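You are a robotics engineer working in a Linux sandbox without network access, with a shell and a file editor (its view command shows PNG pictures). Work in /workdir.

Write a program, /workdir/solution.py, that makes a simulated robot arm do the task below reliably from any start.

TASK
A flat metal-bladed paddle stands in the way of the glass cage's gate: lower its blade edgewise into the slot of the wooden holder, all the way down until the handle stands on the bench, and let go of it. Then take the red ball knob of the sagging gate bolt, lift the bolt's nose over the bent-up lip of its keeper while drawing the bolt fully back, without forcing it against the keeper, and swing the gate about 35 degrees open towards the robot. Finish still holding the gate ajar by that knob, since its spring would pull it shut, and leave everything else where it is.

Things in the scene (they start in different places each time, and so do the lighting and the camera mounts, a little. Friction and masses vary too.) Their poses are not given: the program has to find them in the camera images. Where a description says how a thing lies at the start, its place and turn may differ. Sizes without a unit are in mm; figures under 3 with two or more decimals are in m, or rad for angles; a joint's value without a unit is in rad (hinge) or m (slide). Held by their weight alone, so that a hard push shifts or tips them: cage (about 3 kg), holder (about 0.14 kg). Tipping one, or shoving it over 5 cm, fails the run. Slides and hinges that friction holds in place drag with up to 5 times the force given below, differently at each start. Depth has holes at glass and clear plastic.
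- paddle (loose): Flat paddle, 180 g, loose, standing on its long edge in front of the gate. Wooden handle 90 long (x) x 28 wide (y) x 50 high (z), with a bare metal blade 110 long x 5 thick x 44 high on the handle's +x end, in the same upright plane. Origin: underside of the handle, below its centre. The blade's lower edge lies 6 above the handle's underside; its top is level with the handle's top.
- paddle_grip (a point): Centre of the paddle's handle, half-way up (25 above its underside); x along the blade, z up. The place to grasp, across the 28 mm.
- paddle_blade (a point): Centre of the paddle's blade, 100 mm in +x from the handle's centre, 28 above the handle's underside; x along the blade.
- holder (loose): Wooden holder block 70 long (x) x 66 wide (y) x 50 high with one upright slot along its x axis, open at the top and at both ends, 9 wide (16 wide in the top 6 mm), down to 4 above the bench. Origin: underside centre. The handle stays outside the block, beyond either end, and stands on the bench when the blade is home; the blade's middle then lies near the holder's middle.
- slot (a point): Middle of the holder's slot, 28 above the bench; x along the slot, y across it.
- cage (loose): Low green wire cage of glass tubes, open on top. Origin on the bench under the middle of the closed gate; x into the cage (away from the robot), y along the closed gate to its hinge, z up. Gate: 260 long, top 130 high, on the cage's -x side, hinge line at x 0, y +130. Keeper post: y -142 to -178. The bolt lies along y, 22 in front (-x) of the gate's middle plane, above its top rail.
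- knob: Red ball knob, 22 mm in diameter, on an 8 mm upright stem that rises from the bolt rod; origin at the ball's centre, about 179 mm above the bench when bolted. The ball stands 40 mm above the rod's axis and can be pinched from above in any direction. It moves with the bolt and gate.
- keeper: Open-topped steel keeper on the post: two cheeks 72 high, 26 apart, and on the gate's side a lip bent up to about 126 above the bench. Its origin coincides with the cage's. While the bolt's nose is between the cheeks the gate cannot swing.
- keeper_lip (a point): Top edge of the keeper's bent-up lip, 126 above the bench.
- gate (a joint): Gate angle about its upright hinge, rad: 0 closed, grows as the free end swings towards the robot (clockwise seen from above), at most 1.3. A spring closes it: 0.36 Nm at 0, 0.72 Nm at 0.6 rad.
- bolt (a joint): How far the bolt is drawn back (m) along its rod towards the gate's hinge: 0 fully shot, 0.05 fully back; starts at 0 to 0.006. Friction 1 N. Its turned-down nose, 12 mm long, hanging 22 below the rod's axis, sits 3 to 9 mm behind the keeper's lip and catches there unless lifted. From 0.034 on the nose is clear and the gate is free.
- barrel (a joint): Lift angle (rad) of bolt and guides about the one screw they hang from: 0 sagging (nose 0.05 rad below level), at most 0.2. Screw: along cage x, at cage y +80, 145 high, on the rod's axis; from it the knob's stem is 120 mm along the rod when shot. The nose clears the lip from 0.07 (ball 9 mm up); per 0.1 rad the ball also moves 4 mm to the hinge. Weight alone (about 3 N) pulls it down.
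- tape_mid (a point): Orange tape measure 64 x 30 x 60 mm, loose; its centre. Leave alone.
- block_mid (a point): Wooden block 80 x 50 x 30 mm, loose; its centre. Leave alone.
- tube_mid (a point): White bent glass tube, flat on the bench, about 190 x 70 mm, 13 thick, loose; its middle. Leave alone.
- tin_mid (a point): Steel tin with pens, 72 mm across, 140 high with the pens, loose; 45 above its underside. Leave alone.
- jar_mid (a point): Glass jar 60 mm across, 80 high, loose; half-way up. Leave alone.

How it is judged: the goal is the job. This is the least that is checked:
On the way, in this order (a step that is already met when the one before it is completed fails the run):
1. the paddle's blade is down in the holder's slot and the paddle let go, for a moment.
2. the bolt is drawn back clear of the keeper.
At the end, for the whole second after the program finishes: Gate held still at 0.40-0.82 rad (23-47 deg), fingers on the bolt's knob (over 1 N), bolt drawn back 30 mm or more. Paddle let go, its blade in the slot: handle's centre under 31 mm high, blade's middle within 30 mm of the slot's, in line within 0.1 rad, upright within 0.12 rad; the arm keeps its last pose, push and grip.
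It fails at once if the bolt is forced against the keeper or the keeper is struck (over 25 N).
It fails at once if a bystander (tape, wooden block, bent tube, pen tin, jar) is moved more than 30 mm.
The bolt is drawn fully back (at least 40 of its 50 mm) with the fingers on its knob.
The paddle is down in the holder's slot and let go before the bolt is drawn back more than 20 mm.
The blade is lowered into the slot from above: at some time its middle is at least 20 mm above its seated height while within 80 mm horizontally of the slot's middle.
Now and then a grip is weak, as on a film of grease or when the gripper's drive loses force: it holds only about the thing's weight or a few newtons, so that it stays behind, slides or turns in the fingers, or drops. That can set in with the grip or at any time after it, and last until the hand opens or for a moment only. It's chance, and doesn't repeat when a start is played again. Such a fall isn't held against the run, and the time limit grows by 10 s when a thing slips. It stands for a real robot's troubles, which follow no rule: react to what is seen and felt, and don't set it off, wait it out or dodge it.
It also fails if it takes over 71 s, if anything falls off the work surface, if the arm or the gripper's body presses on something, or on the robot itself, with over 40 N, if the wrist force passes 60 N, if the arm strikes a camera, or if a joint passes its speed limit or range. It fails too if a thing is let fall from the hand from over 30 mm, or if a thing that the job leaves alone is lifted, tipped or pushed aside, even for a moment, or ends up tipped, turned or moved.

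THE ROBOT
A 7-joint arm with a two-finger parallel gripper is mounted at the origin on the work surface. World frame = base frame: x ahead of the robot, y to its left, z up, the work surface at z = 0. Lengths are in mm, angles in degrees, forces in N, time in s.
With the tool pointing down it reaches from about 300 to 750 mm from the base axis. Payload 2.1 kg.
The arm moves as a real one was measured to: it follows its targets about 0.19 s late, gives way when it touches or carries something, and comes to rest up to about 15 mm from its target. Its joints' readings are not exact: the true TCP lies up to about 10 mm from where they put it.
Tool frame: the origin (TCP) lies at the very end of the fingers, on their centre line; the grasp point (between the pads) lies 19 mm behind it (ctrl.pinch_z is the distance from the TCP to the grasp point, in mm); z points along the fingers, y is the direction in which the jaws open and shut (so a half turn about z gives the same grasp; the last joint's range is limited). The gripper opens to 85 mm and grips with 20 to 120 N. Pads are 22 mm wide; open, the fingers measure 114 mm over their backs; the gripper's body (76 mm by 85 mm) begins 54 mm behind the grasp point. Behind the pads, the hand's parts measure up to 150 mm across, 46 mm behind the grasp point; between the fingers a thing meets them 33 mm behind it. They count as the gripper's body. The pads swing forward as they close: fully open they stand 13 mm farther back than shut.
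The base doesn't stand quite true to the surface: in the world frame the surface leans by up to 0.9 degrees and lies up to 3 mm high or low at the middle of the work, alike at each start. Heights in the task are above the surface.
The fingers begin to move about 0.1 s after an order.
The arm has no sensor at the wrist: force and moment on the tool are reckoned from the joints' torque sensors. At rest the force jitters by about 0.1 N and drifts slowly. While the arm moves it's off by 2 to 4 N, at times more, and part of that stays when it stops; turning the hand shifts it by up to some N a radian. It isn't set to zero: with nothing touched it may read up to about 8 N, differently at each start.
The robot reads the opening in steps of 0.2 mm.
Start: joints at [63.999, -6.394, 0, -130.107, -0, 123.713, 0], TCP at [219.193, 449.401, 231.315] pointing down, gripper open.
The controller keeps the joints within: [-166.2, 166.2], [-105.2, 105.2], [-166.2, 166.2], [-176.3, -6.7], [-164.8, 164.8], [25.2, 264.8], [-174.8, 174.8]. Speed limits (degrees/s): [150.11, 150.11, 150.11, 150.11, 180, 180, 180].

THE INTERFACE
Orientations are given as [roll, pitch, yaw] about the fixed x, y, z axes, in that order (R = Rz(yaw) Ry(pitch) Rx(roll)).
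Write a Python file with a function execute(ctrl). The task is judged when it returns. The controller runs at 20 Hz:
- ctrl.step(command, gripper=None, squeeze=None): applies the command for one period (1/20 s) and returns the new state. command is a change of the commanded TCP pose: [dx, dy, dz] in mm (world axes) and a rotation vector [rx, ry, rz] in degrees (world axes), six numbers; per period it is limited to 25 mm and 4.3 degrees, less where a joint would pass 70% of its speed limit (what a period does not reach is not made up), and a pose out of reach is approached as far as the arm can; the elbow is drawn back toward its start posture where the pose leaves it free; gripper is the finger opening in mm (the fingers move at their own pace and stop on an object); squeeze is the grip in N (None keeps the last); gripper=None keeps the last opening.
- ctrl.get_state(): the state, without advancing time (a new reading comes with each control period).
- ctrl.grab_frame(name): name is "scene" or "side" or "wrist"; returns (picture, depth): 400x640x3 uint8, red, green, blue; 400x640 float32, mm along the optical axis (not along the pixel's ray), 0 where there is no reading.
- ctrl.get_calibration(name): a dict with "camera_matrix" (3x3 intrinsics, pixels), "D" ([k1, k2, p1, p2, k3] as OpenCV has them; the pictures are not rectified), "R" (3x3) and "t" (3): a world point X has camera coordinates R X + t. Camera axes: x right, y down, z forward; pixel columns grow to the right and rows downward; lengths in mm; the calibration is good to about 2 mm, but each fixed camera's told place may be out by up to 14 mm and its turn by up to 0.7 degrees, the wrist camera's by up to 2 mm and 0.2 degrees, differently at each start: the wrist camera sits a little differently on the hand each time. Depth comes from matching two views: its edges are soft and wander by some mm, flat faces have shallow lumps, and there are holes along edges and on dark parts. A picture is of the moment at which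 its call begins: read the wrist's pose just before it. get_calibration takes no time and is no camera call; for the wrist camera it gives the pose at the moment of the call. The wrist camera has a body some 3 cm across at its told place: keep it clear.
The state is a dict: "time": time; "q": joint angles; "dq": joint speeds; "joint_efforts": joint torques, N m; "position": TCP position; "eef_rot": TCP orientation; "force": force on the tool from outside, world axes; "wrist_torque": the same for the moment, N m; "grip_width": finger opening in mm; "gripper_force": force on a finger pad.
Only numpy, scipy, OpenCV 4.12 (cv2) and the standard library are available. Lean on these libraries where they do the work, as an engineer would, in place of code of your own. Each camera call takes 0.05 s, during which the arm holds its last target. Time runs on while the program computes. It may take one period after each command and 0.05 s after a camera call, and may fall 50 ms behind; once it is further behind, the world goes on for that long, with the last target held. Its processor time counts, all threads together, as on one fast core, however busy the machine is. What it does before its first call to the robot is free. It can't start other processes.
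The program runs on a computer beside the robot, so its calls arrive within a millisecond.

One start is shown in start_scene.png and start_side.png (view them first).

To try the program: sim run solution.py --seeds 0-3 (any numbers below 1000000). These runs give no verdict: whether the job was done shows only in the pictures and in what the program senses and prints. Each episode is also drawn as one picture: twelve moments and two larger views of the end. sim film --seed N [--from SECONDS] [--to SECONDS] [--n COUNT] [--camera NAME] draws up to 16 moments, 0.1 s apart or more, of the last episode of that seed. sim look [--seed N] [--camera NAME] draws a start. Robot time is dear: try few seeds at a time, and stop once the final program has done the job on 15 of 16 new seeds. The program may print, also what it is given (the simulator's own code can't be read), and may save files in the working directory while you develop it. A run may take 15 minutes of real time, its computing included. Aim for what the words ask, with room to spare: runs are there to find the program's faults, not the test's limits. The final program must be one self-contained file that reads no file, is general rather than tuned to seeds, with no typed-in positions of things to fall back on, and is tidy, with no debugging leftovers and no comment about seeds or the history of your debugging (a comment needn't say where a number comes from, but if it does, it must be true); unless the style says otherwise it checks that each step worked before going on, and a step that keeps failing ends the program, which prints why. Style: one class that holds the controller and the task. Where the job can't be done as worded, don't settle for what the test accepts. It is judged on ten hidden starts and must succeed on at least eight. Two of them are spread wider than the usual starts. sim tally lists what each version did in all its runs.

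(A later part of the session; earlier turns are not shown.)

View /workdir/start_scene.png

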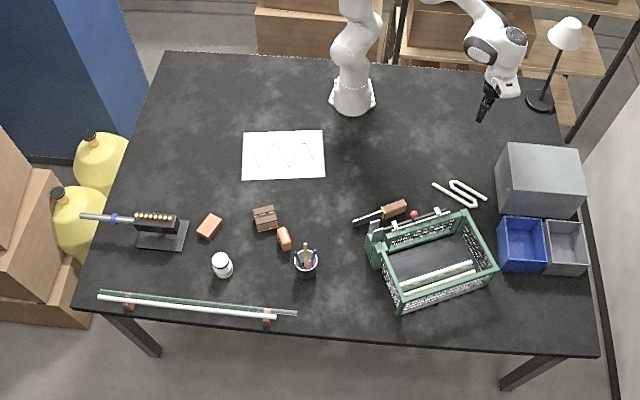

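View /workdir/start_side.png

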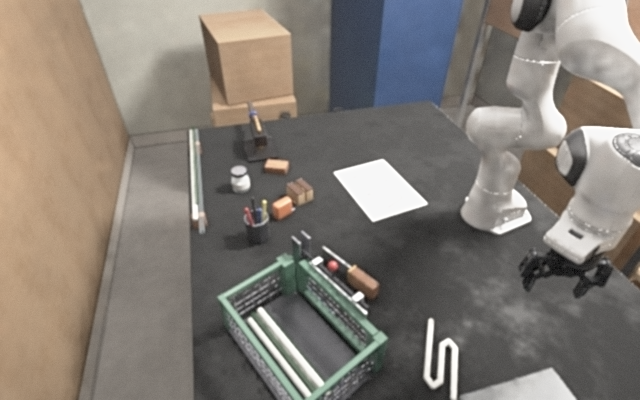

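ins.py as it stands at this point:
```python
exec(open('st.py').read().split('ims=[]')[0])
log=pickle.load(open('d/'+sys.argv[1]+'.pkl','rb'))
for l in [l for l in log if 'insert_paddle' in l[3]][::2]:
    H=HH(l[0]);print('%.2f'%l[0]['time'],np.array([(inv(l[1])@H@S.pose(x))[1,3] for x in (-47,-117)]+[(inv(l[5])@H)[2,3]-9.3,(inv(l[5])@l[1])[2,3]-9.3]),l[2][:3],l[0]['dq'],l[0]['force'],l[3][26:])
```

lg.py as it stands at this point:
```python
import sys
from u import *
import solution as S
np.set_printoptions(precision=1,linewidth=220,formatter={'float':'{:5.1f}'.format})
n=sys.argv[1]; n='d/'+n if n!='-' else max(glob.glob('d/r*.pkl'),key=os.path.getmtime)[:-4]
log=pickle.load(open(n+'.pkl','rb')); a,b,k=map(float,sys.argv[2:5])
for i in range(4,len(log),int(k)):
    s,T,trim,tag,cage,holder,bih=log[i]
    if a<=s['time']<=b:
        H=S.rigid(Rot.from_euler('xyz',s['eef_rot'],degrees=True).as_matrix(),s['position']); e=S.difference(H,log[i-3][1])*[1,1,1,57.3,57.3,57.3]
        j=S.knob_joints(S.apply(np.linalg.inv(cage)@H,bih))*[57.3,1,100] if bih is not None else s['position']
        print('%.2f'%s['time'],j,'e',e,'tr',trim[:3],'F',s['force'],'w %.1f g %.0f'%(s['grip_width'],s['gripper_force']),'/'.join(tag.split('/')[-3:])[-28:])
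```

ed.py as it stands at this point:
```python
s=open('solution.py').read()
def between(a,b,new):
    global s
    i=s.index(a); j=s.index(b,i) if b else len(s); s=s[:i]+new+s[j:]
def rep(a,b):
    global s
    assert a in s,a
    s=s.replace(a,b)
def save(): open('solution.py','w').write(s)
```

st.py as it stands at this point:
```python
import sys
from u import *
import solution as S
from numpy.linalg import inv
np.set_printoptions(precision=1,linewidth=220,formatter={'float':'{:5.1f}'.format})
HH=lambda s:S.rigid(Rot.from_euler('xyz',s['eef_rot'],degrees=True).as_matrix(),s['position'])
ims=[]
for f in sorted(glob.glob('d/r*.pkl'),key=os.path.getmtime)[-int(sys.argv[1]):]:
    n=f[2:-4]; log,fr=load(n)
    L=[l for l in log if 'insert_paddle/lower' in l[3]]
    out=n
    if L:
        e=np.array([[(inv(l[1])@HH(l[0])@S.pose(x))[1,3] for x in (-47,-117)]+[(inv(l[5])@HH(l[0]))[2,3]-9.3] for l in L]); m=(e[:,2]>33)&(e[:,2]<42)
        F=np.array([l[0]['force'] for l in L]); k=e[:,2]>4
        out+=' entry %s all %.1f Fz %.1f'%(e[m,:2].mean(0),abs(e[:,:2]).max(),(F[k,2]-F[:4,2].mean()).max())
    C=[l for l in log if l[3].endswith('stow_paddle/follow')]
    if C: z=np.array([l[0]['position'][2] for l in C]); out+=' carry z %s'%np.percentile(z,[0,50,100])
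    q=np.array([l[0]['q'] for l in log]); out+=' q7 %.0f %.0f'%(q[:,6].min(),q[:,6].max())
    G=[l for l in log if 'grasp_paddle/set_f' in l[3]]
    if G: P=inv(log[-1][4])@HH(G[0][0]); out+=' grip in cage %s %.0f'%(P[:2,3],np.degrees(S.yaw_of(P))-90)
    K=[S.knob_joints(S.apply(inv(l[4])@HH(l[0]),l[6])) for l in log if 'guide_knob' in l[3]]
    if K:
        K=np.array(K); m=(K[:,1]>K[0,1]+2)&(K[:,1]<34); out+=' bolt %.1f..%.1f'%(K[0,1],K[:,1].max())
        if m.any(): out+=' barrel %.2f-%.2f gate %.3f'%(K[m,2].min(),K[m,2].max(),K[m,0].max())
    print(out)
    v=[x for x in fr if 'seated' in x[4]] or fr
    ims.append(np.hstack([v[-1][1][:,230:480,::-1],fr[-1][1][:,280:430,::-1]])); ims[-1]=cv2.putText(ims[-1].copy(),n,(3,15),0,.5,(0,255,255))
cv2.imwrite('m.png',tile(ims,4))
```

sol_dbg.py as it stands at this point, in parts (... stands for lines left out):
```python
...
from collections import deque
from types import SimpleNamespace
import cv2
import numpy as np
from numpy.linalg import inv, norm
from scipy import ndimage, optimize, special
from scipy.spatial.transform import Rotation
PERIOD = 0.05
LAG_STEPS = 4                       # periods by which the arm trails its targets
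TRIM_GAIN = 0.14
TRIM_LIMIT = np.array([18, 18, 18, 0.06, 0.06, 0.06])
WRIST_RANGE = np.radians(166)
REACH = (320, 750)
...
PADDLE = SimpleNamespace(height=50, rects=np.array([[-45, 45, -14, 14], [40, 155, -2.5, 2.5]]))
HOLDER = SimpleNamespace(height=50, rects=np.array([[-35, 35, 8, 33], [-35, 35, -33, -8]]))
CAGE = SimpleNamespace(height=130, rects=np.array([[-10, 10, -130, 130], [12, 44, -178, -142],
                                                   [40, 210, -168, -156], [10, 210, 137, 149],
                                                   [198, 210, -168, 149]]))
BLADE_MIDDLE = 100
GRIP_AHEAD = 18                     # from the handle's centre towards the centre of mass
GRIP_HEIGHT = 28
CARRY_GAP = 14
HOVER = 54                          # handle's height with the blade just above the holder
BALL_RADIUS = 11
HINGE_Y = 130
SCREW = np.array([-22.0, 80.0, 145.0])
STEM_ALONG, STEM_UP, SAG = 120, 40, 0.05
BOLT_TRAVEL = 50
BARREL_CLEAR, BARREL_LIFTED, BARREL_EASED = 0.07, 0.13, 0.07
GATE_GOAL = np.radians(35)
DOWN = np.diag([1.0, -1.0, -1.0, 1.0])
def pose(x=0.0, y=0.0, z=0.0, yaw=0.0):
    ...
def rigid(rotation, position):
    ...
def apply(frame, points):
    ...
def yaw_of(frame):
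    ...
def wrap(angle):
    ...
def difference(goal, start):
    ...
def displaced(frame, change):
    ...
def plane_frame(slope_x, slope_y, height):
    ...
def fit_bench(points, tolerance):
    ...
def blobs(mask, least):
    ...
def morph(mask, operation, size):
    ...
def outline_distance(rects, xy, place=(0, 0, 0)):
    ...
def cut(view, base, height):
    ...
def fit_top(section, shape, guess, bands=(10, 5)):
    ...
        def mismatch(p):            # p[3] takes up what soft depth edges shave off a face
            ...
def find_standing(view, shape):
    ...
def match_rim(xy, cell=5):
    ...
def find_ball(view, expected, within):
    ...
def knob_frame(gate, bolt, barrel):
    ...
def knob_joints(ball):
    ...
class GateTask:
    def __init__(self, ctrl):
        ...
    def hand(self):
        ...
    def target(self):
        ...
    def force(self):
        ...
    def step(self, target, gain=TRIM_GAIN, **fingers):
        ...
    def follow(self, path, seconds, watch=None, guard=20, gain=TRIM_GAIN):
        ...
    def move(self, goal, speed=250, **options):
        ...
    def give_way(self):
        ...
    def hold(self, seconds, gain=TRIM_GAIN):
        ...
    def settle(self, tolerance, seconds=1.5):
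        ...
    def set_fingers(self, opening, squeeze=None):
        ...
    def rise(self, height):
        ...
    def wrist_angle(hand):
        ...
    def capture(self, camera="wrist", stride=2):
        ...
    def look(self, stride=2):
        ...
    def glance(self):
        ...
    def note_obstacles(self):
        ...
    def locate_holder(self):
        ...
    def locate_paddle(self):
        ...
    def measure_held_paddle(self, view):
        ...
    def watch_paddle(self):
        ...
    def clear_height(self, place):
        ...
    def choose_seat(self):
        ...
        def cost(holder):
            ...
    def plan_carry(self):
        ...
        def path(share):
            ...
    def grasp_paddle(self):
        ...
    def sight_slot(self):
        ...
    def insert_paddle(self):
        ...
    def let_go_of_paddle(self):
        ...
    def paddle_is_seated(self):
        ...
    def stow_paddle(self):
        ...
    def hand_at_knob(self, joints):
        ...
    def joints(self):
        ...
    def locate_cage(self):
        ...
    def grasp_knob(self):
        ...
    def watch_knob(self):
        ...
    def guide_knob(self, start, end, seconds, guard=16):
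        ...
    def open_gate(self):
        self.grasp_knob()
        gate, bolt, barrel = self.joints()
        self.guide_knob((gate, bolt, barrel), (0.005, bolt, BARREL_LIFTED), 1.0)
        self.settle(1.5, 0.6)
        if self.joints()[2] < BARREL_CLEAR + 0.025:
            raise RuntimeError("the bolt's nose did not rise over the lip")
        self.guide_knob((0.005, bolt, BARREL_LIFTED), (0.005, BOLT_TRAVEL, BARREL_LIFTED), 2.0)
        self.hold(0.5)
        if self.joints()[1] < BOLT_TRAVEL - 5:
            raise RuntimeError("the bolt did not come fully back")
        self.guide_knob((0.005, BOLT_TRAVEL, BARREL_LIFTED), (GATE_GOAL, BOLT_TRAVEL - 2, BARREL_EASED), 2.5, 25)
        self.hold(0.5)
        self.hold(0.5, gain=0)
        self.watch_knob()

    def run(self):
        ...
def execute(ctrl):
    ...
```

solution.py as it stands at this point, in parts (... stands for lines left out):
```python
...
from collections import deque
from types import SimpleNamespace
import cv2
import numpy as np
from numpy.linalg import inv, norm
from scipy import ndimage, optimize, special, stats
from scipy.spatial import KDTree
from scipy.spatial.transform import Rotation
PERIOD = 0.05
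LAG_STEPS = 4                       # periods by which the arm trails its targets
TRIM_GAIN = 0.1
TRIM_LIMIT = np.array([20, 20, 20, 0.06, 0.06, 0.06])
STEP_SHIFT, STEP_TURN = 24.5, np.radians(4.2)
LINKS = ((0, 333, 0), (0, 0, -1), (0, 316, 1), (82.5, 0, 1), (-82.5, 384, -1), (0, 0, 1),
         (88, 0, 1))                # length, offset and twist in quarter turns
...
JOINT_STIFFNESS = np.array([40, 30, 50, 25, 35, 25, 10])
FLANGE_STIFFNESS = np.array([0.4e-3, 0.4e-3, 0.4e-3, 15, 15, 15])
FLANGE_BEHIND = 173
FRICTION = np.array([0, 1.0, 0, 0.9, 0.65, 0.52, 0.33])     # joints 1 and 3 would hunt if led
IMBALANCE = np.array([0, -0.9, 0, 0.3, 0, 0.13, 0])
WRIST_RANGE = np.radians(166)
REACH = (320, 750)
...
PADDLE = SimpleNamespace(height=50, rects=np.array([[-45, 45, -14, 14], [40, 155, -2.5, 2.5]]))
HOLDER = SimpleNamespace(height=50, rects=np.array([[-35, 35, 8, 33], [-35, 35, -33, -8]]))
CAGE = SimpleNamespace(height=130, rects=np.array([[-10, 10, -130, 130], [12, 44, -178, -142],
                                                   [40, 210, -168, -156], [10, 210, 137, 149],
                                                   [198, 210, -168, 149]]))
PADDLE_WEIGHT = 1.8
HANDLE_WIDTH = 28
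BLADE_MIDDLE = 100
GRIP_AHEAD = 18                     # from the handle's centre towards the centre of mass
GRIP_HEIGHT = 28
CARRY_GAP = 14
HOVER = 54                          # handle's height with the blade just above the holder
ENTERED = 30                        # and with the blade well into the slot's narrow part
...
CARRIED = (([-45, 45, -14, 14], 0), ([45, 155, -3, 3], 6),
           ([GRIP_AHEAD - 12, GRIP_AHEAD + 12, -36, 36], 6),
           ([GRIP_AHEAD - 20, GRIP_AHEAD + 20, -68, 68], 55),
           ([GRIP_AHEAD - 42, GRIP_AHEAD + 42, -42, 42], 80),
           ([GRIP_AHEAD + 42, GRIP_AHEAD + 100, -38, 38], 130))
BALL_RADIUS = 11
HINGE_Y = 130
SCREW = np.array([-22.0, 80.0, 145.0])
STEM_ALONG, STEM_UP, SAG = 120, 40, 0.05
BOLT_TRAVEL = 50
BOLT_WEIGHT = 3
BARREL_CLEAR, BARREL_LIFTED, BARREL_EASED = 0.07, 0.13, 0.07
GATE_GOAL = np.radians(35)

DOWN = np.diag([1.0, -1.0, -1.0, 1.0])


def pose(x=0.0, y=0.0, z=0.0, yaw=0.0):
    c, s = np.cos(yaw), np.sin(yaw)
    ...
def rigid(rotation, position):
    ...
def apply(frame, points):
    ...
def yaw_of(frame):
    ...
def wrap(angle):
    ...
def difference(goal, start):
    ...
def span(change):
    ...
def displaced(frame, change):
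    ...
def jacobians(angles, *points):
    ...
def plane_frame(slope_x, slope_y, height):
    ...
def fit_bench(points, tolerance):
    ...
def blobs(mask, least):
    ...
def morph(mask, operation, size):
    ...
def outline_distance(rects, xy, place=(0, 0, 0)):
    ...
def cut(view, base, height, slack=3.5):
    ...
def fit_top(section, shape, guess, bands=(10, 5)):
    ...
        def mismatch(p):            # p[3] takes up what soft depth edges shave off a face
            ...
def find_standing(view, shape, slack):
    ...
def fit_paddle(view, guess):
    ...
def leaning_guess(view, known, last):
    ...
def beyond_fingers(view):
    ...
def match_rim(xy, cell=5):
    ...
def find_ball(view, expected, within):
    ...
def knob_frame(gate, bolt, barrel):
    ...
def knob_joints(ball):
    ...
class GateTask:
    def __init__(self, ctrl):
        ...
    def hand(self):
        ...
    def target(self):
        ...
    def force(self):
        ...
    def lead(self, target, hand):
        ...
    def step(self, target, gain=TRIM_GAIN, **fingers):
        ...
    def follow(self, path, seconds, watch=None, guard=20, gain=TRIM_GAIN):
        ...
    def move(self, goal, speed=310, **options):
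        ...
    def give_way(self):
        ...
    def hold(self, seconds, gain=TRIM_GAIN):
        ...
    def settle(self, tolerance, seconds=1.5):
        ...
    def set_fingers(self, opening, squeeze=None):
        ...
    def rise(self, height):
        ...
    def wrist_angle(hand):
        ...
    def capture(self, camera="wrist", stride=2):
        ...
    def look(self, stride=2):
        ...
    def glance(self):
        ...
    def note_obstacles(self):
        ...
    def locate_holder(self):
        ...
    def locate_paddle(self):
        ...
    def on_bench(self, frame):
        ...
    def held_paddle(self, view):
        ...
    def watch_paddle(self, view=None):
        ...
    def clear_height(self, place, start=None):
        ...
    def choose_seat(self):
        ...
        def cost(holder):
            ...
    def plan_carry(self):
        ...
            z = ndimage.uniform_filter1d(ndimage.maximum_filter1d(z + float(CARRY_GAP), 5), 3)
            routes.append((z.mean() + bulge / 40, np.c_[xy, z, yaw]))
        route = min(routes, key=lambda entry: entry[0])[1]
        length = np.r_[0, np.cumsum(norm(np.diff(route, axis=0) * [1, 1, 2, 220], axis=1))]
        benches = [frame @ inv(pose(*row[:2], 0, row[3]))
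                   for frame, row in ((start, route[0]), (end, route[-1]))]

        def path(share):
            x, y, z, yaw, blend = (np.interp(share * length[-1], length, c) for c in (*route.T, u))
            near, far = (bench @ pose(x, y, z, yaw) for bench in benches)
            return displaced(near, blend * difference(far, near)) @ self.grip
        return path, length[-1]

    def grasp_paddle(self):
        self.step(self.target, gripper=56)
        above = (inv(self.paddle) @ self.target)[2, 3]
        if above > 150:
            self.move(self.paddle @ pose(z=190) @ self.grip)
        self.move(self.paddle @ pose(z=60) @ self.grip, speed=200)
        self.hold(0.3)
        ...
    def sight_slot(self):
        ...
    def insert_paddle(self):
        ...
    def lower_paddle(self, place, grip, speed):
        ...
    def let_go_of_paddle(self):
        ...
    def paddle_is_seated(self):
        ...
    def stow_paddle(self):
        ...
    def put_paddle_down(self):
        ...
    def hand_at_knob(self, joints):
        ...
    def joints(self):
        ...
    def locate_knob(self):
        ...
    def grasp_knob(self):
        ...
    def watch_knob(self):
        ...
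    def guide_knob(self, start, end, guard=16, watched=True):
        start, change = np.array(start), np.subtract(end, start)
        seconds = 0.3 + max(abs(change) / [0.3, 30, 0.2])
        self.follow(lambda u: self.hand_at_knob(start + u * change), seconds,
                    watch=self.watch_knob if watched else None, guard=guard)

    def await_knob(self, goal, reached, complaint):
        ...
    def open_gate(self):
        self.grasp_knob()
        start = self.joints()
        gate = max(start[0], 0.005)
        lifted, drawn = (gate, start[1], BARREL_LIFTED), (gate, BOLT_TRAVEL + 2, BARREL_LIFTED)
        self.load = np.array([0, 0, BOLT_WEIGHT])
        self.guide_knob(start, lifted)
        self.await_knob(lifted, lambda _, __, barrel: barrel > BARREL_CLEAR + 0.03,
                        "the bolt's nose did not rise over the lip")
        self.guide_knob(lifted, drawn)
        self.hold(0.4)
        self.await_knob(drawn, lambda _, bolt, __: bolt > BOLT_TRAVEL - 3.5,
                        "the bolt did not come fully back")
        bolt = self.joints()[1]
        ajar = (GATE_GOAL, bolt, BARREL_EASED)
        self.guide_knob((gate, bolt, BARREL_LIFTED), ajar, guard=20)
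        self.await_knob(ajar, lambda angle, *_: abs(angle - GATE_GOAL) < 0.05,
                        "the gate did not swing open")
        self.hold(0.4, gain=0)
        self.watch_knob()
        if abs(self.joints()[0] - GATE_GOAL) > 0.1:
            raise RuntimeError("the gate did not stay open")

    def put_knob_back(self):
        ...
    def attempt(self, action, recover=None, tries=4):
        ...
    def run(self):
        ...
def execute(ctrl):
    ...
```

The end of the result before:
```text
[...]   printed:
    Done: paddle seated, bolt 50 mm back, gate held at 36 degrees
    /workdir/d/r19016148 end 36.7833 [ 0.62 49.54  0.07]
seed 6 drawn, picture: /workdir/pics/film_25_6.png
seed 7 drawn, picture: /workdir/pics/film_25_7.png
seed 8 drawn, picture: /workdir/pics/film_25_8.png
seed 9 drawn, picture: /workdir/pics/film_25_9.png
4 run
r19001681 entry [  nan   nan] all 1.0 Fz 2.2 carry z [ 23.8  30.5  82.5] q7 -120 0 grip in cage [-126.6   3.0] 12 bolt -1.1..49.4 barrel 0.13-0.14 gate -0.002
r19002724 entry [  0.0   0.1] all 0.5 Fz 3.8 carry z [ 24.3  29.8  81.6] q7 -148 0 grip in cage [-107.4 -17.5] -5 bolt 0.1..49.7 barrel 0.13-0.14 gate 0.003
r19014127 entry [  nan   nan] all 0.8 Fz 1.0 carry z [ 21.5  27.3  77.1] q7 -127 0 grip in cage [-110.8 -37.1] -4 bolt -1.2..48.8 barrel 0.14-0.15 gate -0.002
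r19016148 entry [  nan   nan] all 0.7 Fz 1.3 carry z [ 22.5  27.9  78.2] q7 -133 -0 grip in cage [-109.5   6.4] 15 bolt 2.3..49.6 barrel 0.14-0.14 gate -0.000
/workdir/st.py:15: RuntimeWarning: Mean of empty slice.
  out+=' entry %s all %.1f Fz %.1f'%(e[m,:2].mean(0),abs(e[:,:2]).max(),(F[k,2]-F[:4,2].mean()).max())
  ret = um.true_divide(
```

```bash
cd /workdir; sed -i "s#L=\[l for l in log if 'insert_paddle/lower' in l\[3\]\]#L=[l for l in log if 'insert_paddle/lower' in l[3] or l[3].endswith('insert_paddle') or 'enter_slot' in l[3]]#" st.py; python3 st.py 4; python3 ins.py r19016148 | cut -c1-60,103-; python3 lg.py r19014127 7 12 3| cut -c1-175; python3 lg.py r19014127 25 50 4| cut -c1-175
```

```text
r19001681 entry [ -0.2  -0.2] all 1.0 Fz 2.9 carry z [ 23.8  30.5  82.5] q7 -120 0 grip in cage [-126.6   3.0] 12 bolt -1.1..49.4 barrel 0.13-0.14 gate -0.002
r19002724 entry [ -0.0   0.0] all 1.3 Fz 4.6 carry z [ 24.3  29.8  81.6] q7 -148 0 grip in cage [-107.4 -17.5] -5 bolt 0.1..49.7 barrel 0.13-0.14 gate 0.003
r19014127 entry [ -0.1  -0.0] all 1.2 Fz 1.4 carry z [ 21.5  27.3  77.1] q7 -127 0 grip in cage [-110.8 -37.1] -4 bolt -1.2..48.8 barrel 0.14-0.15 gate -0.002
r19016148 entry [  0.1   0.2] all 1.4 Fz 1.5 carry z [ 22.5  27.9  78.2] q7 -133 -0 grip in cage [-109.5   6.4] 15 bolt 2.3..49.6 barrel 0.14-0.14 gate -0.000
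15.98 [  0.3   0.7  58.7  58.2] [  1.3  -0.3   0.3] [ -3.7     0.6  -2.1] move/follow
16.08 [  0.0  -0.1  58.3  56.8] [  1.3  -0.3   0.3] [ -3.5    -1.1  -2.7] move/follow
16.18 [ -0.4  -0.5  57.8  55.1] [  1.2  -0.2   0.3] [ -4.8    -0.2  -2.5] move/follow
16.28 [ -0.6  -0.7  56.7  54.3] [  1.1  -0.2   0.3] [ -3.9    -0.7  -2.5] move/follow
16.38 [ -0.6  -0.6  55.3  54.3] [  1.2  -0.2   0.1] [ -1.8    -1.5  -2.4] settle
16.48 [ -0.8  -1.0  54.3  54.3] [  1.3  -0.3  -0.0] [ -0.5     0.0  -3.1] settle
16.58 [ -0.6  -0.9  53.7  54.3] [  1.3  -0.6   0.0] [ -1.9    -2.7  -4.2] settle
16.68 [ -0.3  -0.5  53.7  54.3] [  1.3  -1.0   0.2] [ -3.9    -1.8  -3.3] settle
16.78 [ -0.3  -0.4  53.6  54.3] [  1.2  -1.3   0.3] [ -3.9    -2.0  -3.3] settle
16.88 [ -0.5  -0.5  53.5  54.3] [  1.2  -1.5   0.4] [ -3.1    -1.5  -3.4] settle
16.98 [ -0.8  -0.9  53.4  54.3] [  1.3  -1.7   0.6] [ -2.6    -1.9  -3.2] settle
17.08 [ -0.9  -1.1  53.5  54.3] [  1.4  -1.8   0.8] [ -2.8    -1.6  -3.1] settle
17.18 [ -0.6  -0.7  53.7  54.3] [  1.5  -1.9   1.0] [ -3.8    -1.3  -4.0] settle
17.28 [ -0.4  -0.5  53.9  54.3] [  1.5  -2.0   1.1] [ -3.6    -0.9  -3.8] settle
17.43 [ -0.9  -0.1  53.8  53.7] [  1.6  -2.1   1.2] [ -1.3    -0.8  -2.4] 
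17.53 [ -0.6  -0.3  54.2  52.5] [  1.6  -2.2   1.2] [ -1.4    -1.3  -2.3] 
17.63 [  0.7   0.6  54.5  51.3] [  1.7  -2.2   1.2] [ -3.2    -0.3  -2.2] 
17.73 [  1.3   1.2  53.8  50.1] [  1.5  -2.1   0.9] [ -4.5     0.5  -1.5] 
17.83 [  1.3   1.1  52.4  48.9] [  1.2  -2.1   0.5] [ -3.0    -0.2  -2.1] 
17.93 [  1.0   1.0  50.7  47.7] [  0.9  -2.2   0.2] [ -1.1    -0.0  -2.2] 
18.03 [  0.6   0.7  49.0  46.5] [  0.8  -2.1  -0.1] [ -1.7    -0.7  -1.3] 
18.13 [  0.5   0.6  47.4  45.3] [  0.8  -1.9  -0.2] [ -3.9    -0.4  -2.6] 
18.23 [  0.5   0.6  45.9  44.1] [  0.7  -1.8  -0.2] [ -3.0    -0.4  -2.6] 
18.33 [  0.3   0.3  44.6  42.9] [  0.7  -1.7  -0.2] [ -0.5    -0.1  -2.7] 
18.43 [  0.1  -0.1  43.4  41.7] [  0.6  -1.7  -0.2] [ -0.1    -1.0  -2.8] 
18.53 [  0.1  -0.0  42.2  40.5] [  0.5  -1.7  -0.2] [ -2.6    -0.2  -2.3] 
18.63 [  0.3   0.2  41.0  39.3] [  0.5  -1.7  -0.1] [ -3.7     0.2  -4.0] 
18.73 [  0.3   0.1  39.9  38.1] [  0.4  -1.8  -0.1] [ -1.5    -0.1  -2.7] 
18.83 [  0.2   0.3  38.8  36.9] [  0.3  -1.9  -0.1] [ -0.4    -0.9  -2.1] 
18.93 [  0.1   0.3  37.6  35.7] [  0.3  -1.8  -0.2] [ -1.8    -0.7  -1.8] 
19.03 [  0.1   0.3  36.4  34.5] [  0.3  -1.7  -0.2] [ -3.7    -2.1  -1.9] 
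19.13 [  0.2   0.4  35.2  33.3] [  0.4  -1.7  -0.2] [ -2.0    -1.2  -2.1] 
19.23 [ -0.1  -0.1  34.0  32.1] [  0.4  -1.7  -0.2] [ -0.0    -1.1  -3.1] 
19.33 [ -0.2  -0.4  32.8  30.9] [  0.4  -1.7  -0.2] [ -0.2    -0.6  -3.2] 
19.43 [ -0.1  -0.3  31.6  30.2] [  0.4  -1.7  -0.3] [ -2.2    -0.6  -2.9] lower_paddle/move/follow
19.53 [ -0.1  -0.3  30.4  28.4] [  0.3  -1.8  -0.3] [ -1.6    -1.1  -2.1] lower_paddle/move/follow
19.63 [ -0.1  -0.1  29.4  25.6] [  0.3  -1.9  -0.2] [ -0.6     0.3  -1.2] lower_paddle/move/follow
19.73 [ -0.1  -0.1  27.9  22.2] [  0.3  -1.9  -0.2] [ -1.9    -0.7  -2.4] lower_paddle/move/follow
19.83 [ -0.0  -0.0  25.5  18.2] [  0.3  -1.9  -0.4] [ -3.3    -1.2  -2.3] lower_paddle/move/follow
19.93 [ -0.1  -0.1  22.2  14.1] [  0.3  -2.0  -0.6] [ -1.9    -0.7  -3.5] lower_paddle/move/follow
20.03 [ -0.2  -0.2  18.3   9.9] [  0.3  -2.0  -0.6] [ -0.1     0.2  -2.5] lower_paddle/move/follow
20.13 [ -0.4  -0.4  13.9   6.0] [  0.3  -2.0  -0.6] [ -0.1    -0.8  -4.0] lower_paddle/move/follow
20.23 [ -0.4  -0.4   9.5   2.5] [  0.4  -2.0  -0.9] [ -1.6    -0.3  -2.5] lower_paddle/move/follow
20.33 [ -0.4  -0.3   5.3  -0.2] [  0.5  -2.1  -1.2] [ -1.9    -0.9  -3.3] lower_paddle/move/follow
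20.43 [ -0.4  -0.3   1.5  -2.1] [  0.6  -2.2  -1.4] [ -0.2    -0.7  -2.5] lower_paddle/move/follow
20.53 [  0.1   0.1  -0.5  -2.7] [  0.6  -2.2  -1.5] [  0.1    -1.9  -1.0] lower_paddle/move/follow
20.63 [  0.7   0.7  -0.6  -2.7] [  0.6  -2.2  -1.7] [  0.0     1.4   2.2] lower_paddle/hold
20.73 [  0.7   0.7  -0.6  -2.7] [  0.5  -2.1  -2.1] [ -0.0     0.6   2.0] lower_paddle/hold
20.83 [  0.7   0.7  -0.6  -2.7] [  0.4  -1.9  -2.5] [  0.0     0.3   2.3] lower_paddle/hold
7.13 [494.4 109.3 243.1] e [  1.7  -1.6   0.2  -0.1  -0.1   0.1] tr [  1.5  -0.0   0.9] F [  1.9  -1.3   3.3] w 66.3 g 0 grasp_paddle/move/follow
7.28 [498.0 109.3 230.2] e [ -0.3  -1.8  10.0  -0.1  -0.3   0.5] tr [  1.5  -0.0   0.9] F [  1.1   0.6   2.5] w 55.9 g 0 grasp_paddle/move/follow
7.43 [500.6 108.8 209.0] e [ -1.7  -2.4   4.9  -0.1   0.1   0.6] tr [  1.5  -0.0   0.9] F [  2.6   0.3   1.7] w 55.9 g 0 grasp_paddle/move/follow
7.58 [502.4 108.9 194.4] e [ -0.1  -2.2   0.0   0.0   0.3   0.2] tr [  1.5  -0.0   0.9] F [  2.3  -0.1   2.7] w 55.9 g 0 grasp_paddle/move/follow
7.73 [503.7 109.3 177.3] e [  0.5  -1.6   7.0   0.2   0.0  -0.0] tr [  1.5  -0.0   0.9] F [  3.7  -0.8   3.8] w 55.9 g 0 grasp_paddle/move/follow
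7.88 [503.7 109.0 150.3] e [ -0.4  -1.6  11.2   0.2  -0.1  -0.1] tr [  1.5  -0.0   0.9] F [  2.4  -0.5   2.4] w 55.9 g 0 grasp_paddle/move/follow
8.03 [503.2 108.3 118.0] e [ -1.8  -2.0  10.2   0.2   0.0  -0.1] tr [  1.5  -0.0   0.9] F [  1.2  -0.6   2.8] w 55.9 g 0 grasp_paddle/move/follow
8.18 [503.0 108.0  89.7] e [ -2.7  -2.0   5.9   0.2   0.3  -0.1] tr [  1.5  -0.0   0.9] F [  1.9  -1.3   1.6] w 55.9 g 0 grasp_paddle/move/follow
8.33 [503.3 108.2  73.3] e [ -2.7  -1.7  -0.8   0.3   0.5  -0.1] tr [  2.0   0.3   0.5] F [  3.4  -1.1   1.7] w 55.9 g 0 tow_paddle/grasp_paddle/hold
8.48 [505.8 109.1  70.7] e [ -0.2  -0.8  -3.4   0.3   0.4  -0.1] tr [  2.6   0.8   1.2] F [  1.0   0.5   2.0] w 55.9 g 0 tow_paddle/grasp_paddle/hold
8.68 [507.6 110.1  74.1] e [  1.6   0.2   0.0   0.3   0.0   0.0] tr [  2.4   0.9   1.8] F [  2.6  -0.1   1.4] w 55.9 g 0 grasp_paddle/move/follow
8.83 [507.6 110.5  73.8] e [  1.7   0.4   2.8   0.2  -0.1   0.0] tr [  2.0   0.8   1.7] F [  2.0   0.8   2.7] w 55.9 g 0 grasp_paddle/move/follow
8.98 [506.7 110.6  68.5] e [  0.8   0.0   5.5   0.1  -0.2  -0.0] tr [  2.0   0.8   1.7] F [  4.0  -0.8   2.5] w 55.9 g 0 grasp_paddle/move/follow
9.13 [505.7 111.0  58.6] e [ -0.0  -0.3   6.7   0.1  -0.2  -0.0] tr [  2.0   0.8   1.7] F [  3.2  -1.3   1.9] w 55.9 g 0 grasp_paddle/move/follow
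9.28 [505.5 111.7  46.4] e [ -0.2  -0.2   6.8   0.1  -0.1  -0.0] tr [  2.0   0.8   1.7] F [  2.0   1.1   3.0] w 55.9 g 0 grasp_paddle/move/follow
9.43 [505.4 112.5  34.1] e [ -0.1  -0.1   6.2   0.1  -0.1  -0.0] tr [  2.0   0.8   1.7] F [ -0.2   0.0   2.1] w 55.9 g 0 grasp_paddle/move/follow
9.58 [505.3 113.2  23.4] e [ -0.1   0.0   4.7   0.2  -0.0  -0.0] tr [  2.1   0.8   1.3] F [  3.1  -0.3   2.2] w 55.9 g 0 grasp_paddle/move/follow
9.73 [505.6 113.7  16.3] e [  0.2   0.2   2.5   0.2   0.0  -0.0] tr [  2.1   0.8   0.2] F [  2.9  -0.7   1.3] w 55.9 g 0 w_paddle/grasp_paddle/settle
9.88 [505.8 113.8  13.1] e [  0.5   0.3  -0.3   0.1   0.0   0.0] tr [  1.9   0.7  -0.3] F [  2.5   0.4   1.6] w 55.9 g 0 w_paddle/grasp_paddle/settle
10.03 [505.7 113.7  12.8] e [  0.4   0.2  -0.7   0.1   0.0   0.0] tr [  1.9   0.7  -0.3] F [  1.7  -0.1   1.8] w 50.1 g 0 dle/grasp_paddle/set_fingers
10.18 [505.7 113.7  13.0] e [  0.3   0.2  -0.5   0.0   0.0   0.0] tr [  1.9   0.7  -0.3] F [  0.7  -0.3   7.8] w 27.9 g 8 dle/grasp_paddle/set_fingers
10.33 [505.3 113.6  13.3] e [ -0.1   0.1  -0.1   0.0   0.0   0.0] tr [  1.9   0.7  -0.3] F [  2.5  -1.4  -0.5] w 27.4 g 59 dle/grasp_paddle/set_fingers
10.59 [504.9 113.5  13.2] e [ -0.4   0.0  -0.3   0.0   0.0   0.0] tr [  2.0   0.7  -0.2] F [  2.1  -1.2   0.7] w 27.4 g 59 stow_paddle/move/follow
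10.74 [505.6 113.7  14.3] e [  0.4  -0.1  -1.3   0.0  -0.1  -0.0] tr [  2.1   0.7  -0.2] F [  3.4  -1.5  -0.2] w 27.4 g 59 stow_paddle/move/follow
10.94 [506.8 113.7  20.8] e [  2.2  -1.0  -2.2   0.0  -0.2  -0.2] tr [  1.7   0.9   0.9] F [  2.2  -0.6   0.1] w 27.4 g 59 stow_paddle/move/follow
11.09 [507.3 114.1  26.7] e [  3.0  -1.1  -0.6  -0.0  -0.3  -0.3] tr [  1.0   1.3   1.5] F [  2.9  -0.1  -2.0] w 27.4 g 59 stow_paddle/hold
11.29 [506.2 114.8  30.0] e [  1.9  -0.4   2.7  -0.1  -0.3  -0.2] tr [  0.2   1.5   1.2] F [  2.4   0.3  -1.1] w 27.4 g 59 stow_paddle/follow
11.44 [503.8 114.5  29.0] e [  1.1   0.2   1.7  -0.1  -0.1  -0.1] tr [ -0.2   1.6   0.7] F [  1.9   0.4  -0.7] w 27.4 g 59 stow_paddle/follow
11.64 [495.6 112.3  26.6] e [  0.9   2.6  -0.4  -0.2   0.2   0.3] tr [ -0.2   1.6   0.7] F [  3.7  -0.3   0.3] w 27.4 g 59 stow_paddle/follow
11.84 [481.4 103.4  24.8] e [  0.5   1.9  -1.6  -0.3   0.2   0.3] tr [ -0.2   1.6   0.7] F [  2.4   0.7  -0.4] w 27.4 g 59 stow_paddle/follow
11.99 [467.4  94.3  24.1] e [  5.2   4.8  -1.7  -0.3   0.3   0.6] tr [ -0.2   1.6   0.7] F [  2.3   0.4  -0.6] w 27.4 g 59 stow_paddle/follow
25.09 [  0.4 -46.8  55.3] e [ -0.1  -1.1   3.3   0.0   0.3  -0.2] tr [  1.0  -0.8   0.4] F [  2.4  -1.2   2.4] w 47.9 g 0 grasp_knob/move/follow
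25.29 [  0.2 -33.4  44.4] e [ -0.1  -1.4   2.1   0.0   0.4  -0.0] tr [  1.0  -0.8   0.4] F [  2.6  -1.0   1.7] w 47.9 g 0 grasp_knob/move/follow
25.49 [  0.0 -22.5  33.4] e [ -0.3  -1.4   0.5   0.0   0.5   0.1] tr [  1.0  -0.8   0.4] F [  2.1   0.0   2.3] w 47.9 g 0 grasp_knob/move/follow
25.69 [ -0.0 -16.4  26.3] e [ -0.6  -1.2  -1.4   0.0   0.5   0.1] tr [  1.1  -0.4   0.5] F [  2.7  -0.2   2.4] w 47.9 g 0 open_gate/grasp_knob/settle
25.94 [ -0.4 -16.4  25.7] e [ -0.0  -0.7  -1.8  -0.1   0.2   0.1] tr [  1.3   0.0   1.2] F [  2.7  -0.6   2.8] w 47.9 g 0 grasp_knob/move/follow
26.14 [ -0.5 -14.7  23.4] e [  0.5  -0.7   3.0  -0.1  -0.1   0.1] tr [  1.3   0.1   1.4] F [  3.2   0.1   2.4] w 47.9 g 0 grasp_knob/move/follow
26.34 [ -0.1  -8.1  13.1] e [ -0.2  -0.8   4.8  -0.0  -0.1   0.0] tr [  1.3   0.1   1.4] F [  5.2  -0.8   2.7] w 47.9 g 0 grasp_knob/move/follow
26.54 [  0.3  -2.4   1.4] e [ -0.7  -0.7   1.0  -0.0   0.1   0.0] tr [  1.5   0.3   0.5] F [  1.3  -0.8   1.8] w 47.9 g 0 open_gate/grasp_knob/settle
26.74 [  0.2  -1.1  -1.9] e [ -0.4  -0.6  -2.4  -0.1   0.1   0.1] tr [  1.7   0.6   0.8] F [  1.3  -0.1   1.2] w 47.9 g 0 open_gate/grasp_knob/settle
26.94 [ -0.2  -1.4  -0.6] e [  0.9  -0.2  -0.7  -0.1  -0.1   0.1] tr [  1.6   0.7   1.5] F [  2.2  -1.2   1.9] w 47.9 g 0 open_gate/grasp_knob/settle
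27.19 [ -0.4  -3.1   0.4] e [  1.2  -0.3   0.4  -0.2  -0.2   0.1] tr [  1.4   0.8   1.6] F [  1.6  -0.2   1.4] w 47.9 g 0 _gate/grasp_knob/set_fingers
27.39 [ -0.1  -3.5   0.3] e [  0.5  -0.9   0.2  -0.3  -0.1   0.1] tr [  1.4   0.8   1.6] F [ -0.6  -1.0   7.6] w 20.0 g 32 _gate/grasp_knob/set_fingers
27.59 [  0.1  -3.5   0.5] e [  0.0  -0.9   0.6  -0.3  -0.0   0.0] tr [  1.4   0.8   1.6] F [  3.1  -0.4   2.3] w 19.2 g 44 _gate/grasp_knob/set_fingers
27.84 [ -0.1  -1.3   0.3] e [  0.2  -0.1   0.2  -0.3  -0.1  -0.1] tr [  1.4   1.1   1.4] F [  3.2   0.0  -1.8] w 19.2 g 44 open_gate/guide_knob/follow
28.09 [ -0.1  -1.3   1.0] e [  0.6  -0.6  -1.7  -0.2  -0.1  -0.1] tr [  1.2   1.3   1.8] F [  2.5  -0.4  -2.6] w 19.2 g 44 open_gate/guide_knob/follow
28.34 [ -0.1  -1.4   5.0] e [  0.9  -0.7  -1.7  -0.2  -0.0  -0.0] tr [  0.9   1.7   2.8] F [  1.2  -1.0  -2.6] w 19.2 g 44 open_gate/guide_knob/follow
28.59 [ -0.0  -1.4   9.8] e [  1.2  -0.5  -0.8  -0.1  -0.2   0.1] tr [  0.4   2.1   3.8] F [  3.9  -0.4  -3.3] w 19.2 g 44 open_gate/guide_knob/follow
28.79 [ -0.0  -1.4  12.3] e [  1.2  -0.4  -0.7  -0.1  -0.2   0.2] tr [ -0.1   2.4   4.3] F [  2.0  -1.3  -4.5] w 19.2 g 44 await_knob/guide_knob/follow
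29.04 [ -0.1  -1.6  12.8] e [  1.1  -0.2  -0.2  -0.1  -0.2   0.2] tr [ -0.6   2.5   4.5] F [  3.2  -1.2  -4.1] w 19.2 g 44 await_knob/guide_knob/follow
29.24 [ -0.1  -1.6  12.9] e [  1.3  -0.3  -0.0  -0.1  -0.2   0.1] tr [ -1.1   2.6   4.5] F [  3.0  -2.0  -4.3] w 19.2 g 44 open_gate/guide_knob/follow
29.49 [ -0.1  -1.5  13.2] e [  1.9  -2.0   0.5  -0.1  -0.2   0.0] tr [ -1.7   3.1   4.5] F [  3.4  -3.1  -4.2] w 19.2 g 44 open_gate/guide_knob/follow
29.74 [ -0.1  -1.4  13.8] e [  3.0  -5.7   1.8  -0.1  -0.3  -0.1] tr [ -2.5   4.2   4.2] F [  4.4  -5.0  -2.5] w 19.2 g 44 open_gate/guide_knob/follow
29.99 [ -0.1   3.8  14.0] e [  3.3  -6.6   1.9  -0.1  -0.2  -0.2] tr [ -3.1   5.7   3.8] F [  5.4  -6.0  -2.5] w 19.2 g 44 open_gate/guide_knob/follow
30.19 [ -0.2  11.4  14.3] e [  3.3  -6.1   2.1  -0.1  -0.2  -0.1] tr [ -3.8   7.0   3.4] F [  6.3  -5.1  -1.7] w 19.2 g 44 open_gate/guide_knob/follow
30.44 [ -0.1  20.8  14.7] e [  2.5  -4.4   2.2  -0.1  -0.1  -0.1] tr [ -4.5   8.4   2.9] F [  6.4  -5.1  -2.4] w 19.2 g 44 open_gate/guide_knob/follow
30.69 [ -0.2  29.8  14.9] e [  1.9  -2.9   2.1  -0.1  -0.2  -0.1] tr [ -5.2   9.7   2.3] F [  6.4  -5.5  -2.8] w 19.2 g 44 open_gate/guide_knob/follow
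30.94 [ -0.0  38.6  14.8] e [  1.3  -1.4   1.8  -0.0  -0.2  -0.1] tr [ -6.0  10.9   1.5] F [  7.0  -5.2  -2.2] w 19.2 g 44 open_gate/guide_knob/follow
31.19 [  0.1  45.5  14.6] e [  0.5  -0.3   1.2  -0.0  -0.1  -0.1] tr [ -6.5  11.8   0.9] F [  6.6  -3.8  -2.2] w 19.2 g 44 open_gate/guide_knob/follow
31.39 [  0.1  47.9  14.1] e [  1.0  -2.0   1.0  -0.1  -0.1  -0.2] tr [ -6.8  12.2   0.4] F [  6.8  -6.3  -1.2] w 19.2 g 44 open_gate/guide_knob/follow
31.64 [  0.1  47.8  14.1] e [  1.4  -3.4   1.1  -0.1  -0.1  -0.2] tr [ -7.3  13.4  -0.1] F [  6.8  -7.0  -1.1] w 19.2 g 44 open_gate/hold
31.84 [  0.2  47.9  14.0] e [  1.4  -3.4   1.1  -0.1  -0.1  -0.2] tr [ -7.9  14.8  -0.5] F [  7.1  -8.1  -0.9] w 19.2 g 44 open_gate/hold
32.04 [  0.2  47.9  14.0] e [  1.4  -3.4   1.1  -0.1  -0.1  -0.1] tr [ -8.4  16.1  -1.0] F [  7.4  -8.7  -0.8] w 19.2 g 44 await_knob/guide_knob/follow
32.29 [  0.2  48.0  14.2] e [  1.4  -3.3   1.1  -0.2  -0.1  -0.1] tr [ -9.0  17.5  -1.4] F [  7.4  -9.0  -0.3] w 19.2 g 44 open_gate/guide_knob/follow
32.49 [  0.2  47.9  14.1] e [  0.5   0.4   0.8  -0.2  -0.1   0.0] tr [ -9.4  18.4  -1.8] F [  5.8  -8.3  -0.5] w 19.2 g 44 open_gate/guide_knob/follow
32.74 [  1.0  48.0  13.5] e [  1.8   0.5   0.6  -0.2  -0.2   0.4] tr [-10.0  18.2  -2.1] F [  7.6  -7.4   0.5] w 19.2 g 44 open_gate/guide_knob/follow
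32.99 [  3.6  48.1  12.9] e [  1.8   0.4   0.4  -0.3  -0.2   0.4] tr [-11.0  18.0  -2.3] F [  6.8  -5.4  -0.2] w 19.2 g 44 open_gate/guide_knob/follow
33.24 [  7.6  48.4  11.9] e [  0.8   0.2   0.3  -0.2  -0.1  -0.0] tr [-12.1  17.9  -2.5] F [  6.8  -8.9   0.0] w 19.2 g 44 open_gate/guide_knob/follow
33.49 [ 12.1  48.2  11.2] e [ -0.3   0.5   0.1  -0.1  -0.1  -0.6] tr [-12.8  17.8  -2.6] F [  6.6  -7.3   0.5] w 19.2 g 44 open_gate/guide_knob/follow
33.69 [ 15.9  48.3  10.6] e [  1.2   0.2   0.3  -0.1  -0.1   0.1] tr [-13.2  17.7  -2.7] F [  5.6  -7.6   0.1] w 19.2 g 44 open_gate/guide_knob/follow
33.94 [ 21.0  48.5   9.9] e [  0.2   0.6   0.3  -0.1  -0.1  -0.3] tr [-13.9  17.7  -2.8] F [  7.2  -8.7   0.6] w 19.2 g 44 open_gate/guide_knob/follow
34.19 [ 25.8  48.6   8.6] e [ -0.9   0.9  -0.1  -0.0  -0.1  -0.7] tr [-14.3  17.6  -2.9] F [  6.6  -7.1  -1.5] w 19.2 g 44 open_gate/guide_knob/follow
34.44 [ 30.0  48.6   7.5] e [ -1.6   1.1  -0.4   0.0  -0.1  -1.0] tr [-14.4  17.5  -2.8] F [  6.3  -5.3  -0.1] w 19.2 g 44 open_gate/guide_knob/follow
34.69 [ 33.2  48.8   7.1] e [ -2.0   1.5  -0.3  -0.0  -0.0  -1.1] tr [-14.3  17.2  -2.7] F [  6.7  -5.2  -2.4] w 19.2 g 44 open_gate/guide_knob/follow
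34.89 [ 34.7  48.8   6.7] e [ -0.6   1.0  -0.3   0.0  -0.1  -0.7] tr [-13.9  16.8  -2.7] F [  6.6  -5.0  -0.9] w 19.2 g 44 open_gate/guide_knob/follow
35.14 [ 35.6  48.7   6.5] e [ -1.0   1.1  -0.4   0.0  -0.1  -0.6] tr [-13.6  16.4  -2.5] F [  7.0  -5.1  -0.4] w 19.2 g 44 await_knob/guide_knob/follow
35.39 [ 35.7  48.8   6.5] e [ -1.1   1.1  -0.4   0.0  -0.1  -0.6] tr [-13.3  16.1  -2.4] F [  6.8  -4.8  -0.3] w 19.2 g 44 open_gate/hold
35.59 [ 35.7  48.8   6.5] e [ -1.1   1.1  -0.4   0.0  -0.1  -0.6] tr [-13.3  16.1  -2.4] F [  7.0  -4.7  -0.2] w 19.2 g 44 open_gate/hold
```

```bash
cd /workdir; python3 - <<'E'
from ed import *
rep("""        self.follow(lambda u: self.hand_at_knob(start + u * change), seconds,
                    watch=self.watch_knob if watched else None, guard=guard)
""","""
        def path(share):
            joints = start + share * change
            pull = (SPRING + SPRING_RATE * joints[0]) / KNOB_LEVER if joints[0] > 0.01 else 0
            self.load = (self.cage @ knob_frame(*joints))[:3, :3] @ [-pull, 0, BOLT_WEIGHT]
            return self.hand_at_knob(joints)
        self.follow(path, seconds, watch=self.watch_knob if watched else None, guard=guard)
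""")
rep("        self.load = np.array([0, 0, BOLT_WEIGHT])\n","")
rep("GATE_GOAL =","SPRING, SPRING_RATE = 360, 600      # N mm, N mm per rad\nKNOB_LEVER = 120                    # from the hinge to the knob with the bolt back\nGATE_GOAL =")
rep("gate = max(start[0], 0.005)","gate = max(start[0], 0.002)")
rep("        self.guide_knob(lifted, drawn)\n","        unloaded = self.trim.copy()\n        self.guide_knob(lifted, drawn)\n")
rep("BOLT_TRAVEL - 3.5","BOLT_TRAVEL - 5")
rep("        bolt = self.joints()[1]\n","        self.trim = 0.75 * unloaded + 0.25 * self.trim      # lean only lightly on the end stop\n        bolt = self.joints()[1]\n")
save()
E
cat > inj.py <<'E'

def _inject(t,rec):
    st=rec.step; z=dict(n=None)
    def step(cmd,**k):
        tag=rec.log[-1][3] if rec.log else ''
        if z['n'] is None and _when(t,tag): z['n']=0; print('inject',t.state['time'],t.state['position'])
        if z['n'] is not None and z['n']<=_len:
            if (k.get('gripper') or 0)>40: z['n']=1e9
            else: k['gripper']=_w if z['n']<_len else 0; z['n']+=1
        return st(cmd,**k)
    rec.step=step
def _dh(t): return norm((t.hand-t.holder)[:2,3])
E
cat > inj.sh <<'E'
# name seed width steps condition
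(cat solution.py dev_tail.py inj.py; echo "_w=$3;_len=$4"; echo "_when=lambda t,tag: $5") > dev_$1.py; sim run dev_$1.py --seeds $2 | sed "s/^/$1 /" | grep -v " run$"
E
rm d/r*
sh inj.sh low 10 32 6 "tag.endswith('stow_paddle/follow') and _dh(t)<300"
sh inj.sh high 11 30 6 "tag.endswith('stow_paddle/follow') and _dh(t)<130"
sh inj.sh weak 12 27.9 999 "tag.endswith('stow_paddle/follow') and _dh(t)<210"
sh inj.sh swing 13 24 999 "'guide' in tag and t.joints()[0]>0.2"
```

```text
low seed 10: ran (54.6 s, 0.55 s of it while the program computed)
low   peaks (forces smoothed over 0.04 s; joint_speed as a share of its limit): {'wrist_N': 13.08, 'joint_speed': 0.32}
low   printed:
low     inject 11.4417 [488.22  55.98  22.82]
low     11.8 s: the paddle slipped in the fingers; trying again
low     22.2 s: the paddle slipped in the fingers; trying again
low     Done: paddle seated, bolt 49 mm back, gate held at 36 degrees
low     /workdir/d/r19588031 end 53.05 [ 0.62 48.66  0.06]
low seed 10 drawn, picture: /workdir/pics/film_26_10.png
high seed 11: ran (34.28 s, 0.78 s of it while the program computed)
high   peaks (forces smoothed over 0.04 s; joint_speed as a share of its limit): {'wrist_N': 5.72, 'joint_speed': 0.42}
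high   printed:
high     inject 15.7833 [ 484.92 -292.25   75.52]
high     16.0 s: the paddle slipped in the fingers; trying again
high     23.7 s: the paddle was not found standing on its edge; trying again
high     28.2 s: the paddle was not found standing on its edge; trying again
high     Stopped: the paddle was not found standing on its edge
high     /workdir/d/r19650183 end 32.7583 
high seed 11 drawn, picture: /workdir/pics/film_27_11.png
weak seed 12: ran (37.53 s, 0.38 s of it while the program computed)
weak   peaks (forces smoothed over 0.04 s; joint_speed as a share of its limit): {'wrist_N': 8.8, 'joint_speed': 0.37}
weak   printed:
weak     inject 13.9583 [ 420.91 -153.84   32.62]
weak     Done: paddle seated, bolt 49 mm back, gate held at 36 degrees
weak     /workdir/d/r19715095 end 36.0083 [ 0.63 48.56  0.07]
weak seed 12 drawn, picture: /workdir/pics/film_28_12.png
swing seed 13: ran (37.04 s, 0.39 s of it while the program computed)
swing   peaks (forces smoothed over 0.04 s; joint_speed as a share of its limit): {'wrist_N': 10.01, 'joint_speed': 0.38}
swing   printed:
swing     inject 33.3083 [606.97 119.48 176.27]
swing     Done: paddle seated, bolt 51 mm back, gate held at 36 degrees
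swing     /workdir/d/r19781977 end 35.5583 [ 0.63 50.52  0.07]
swing seed 13 drawn, picture: /workdir/pics/film_29_13.png
```

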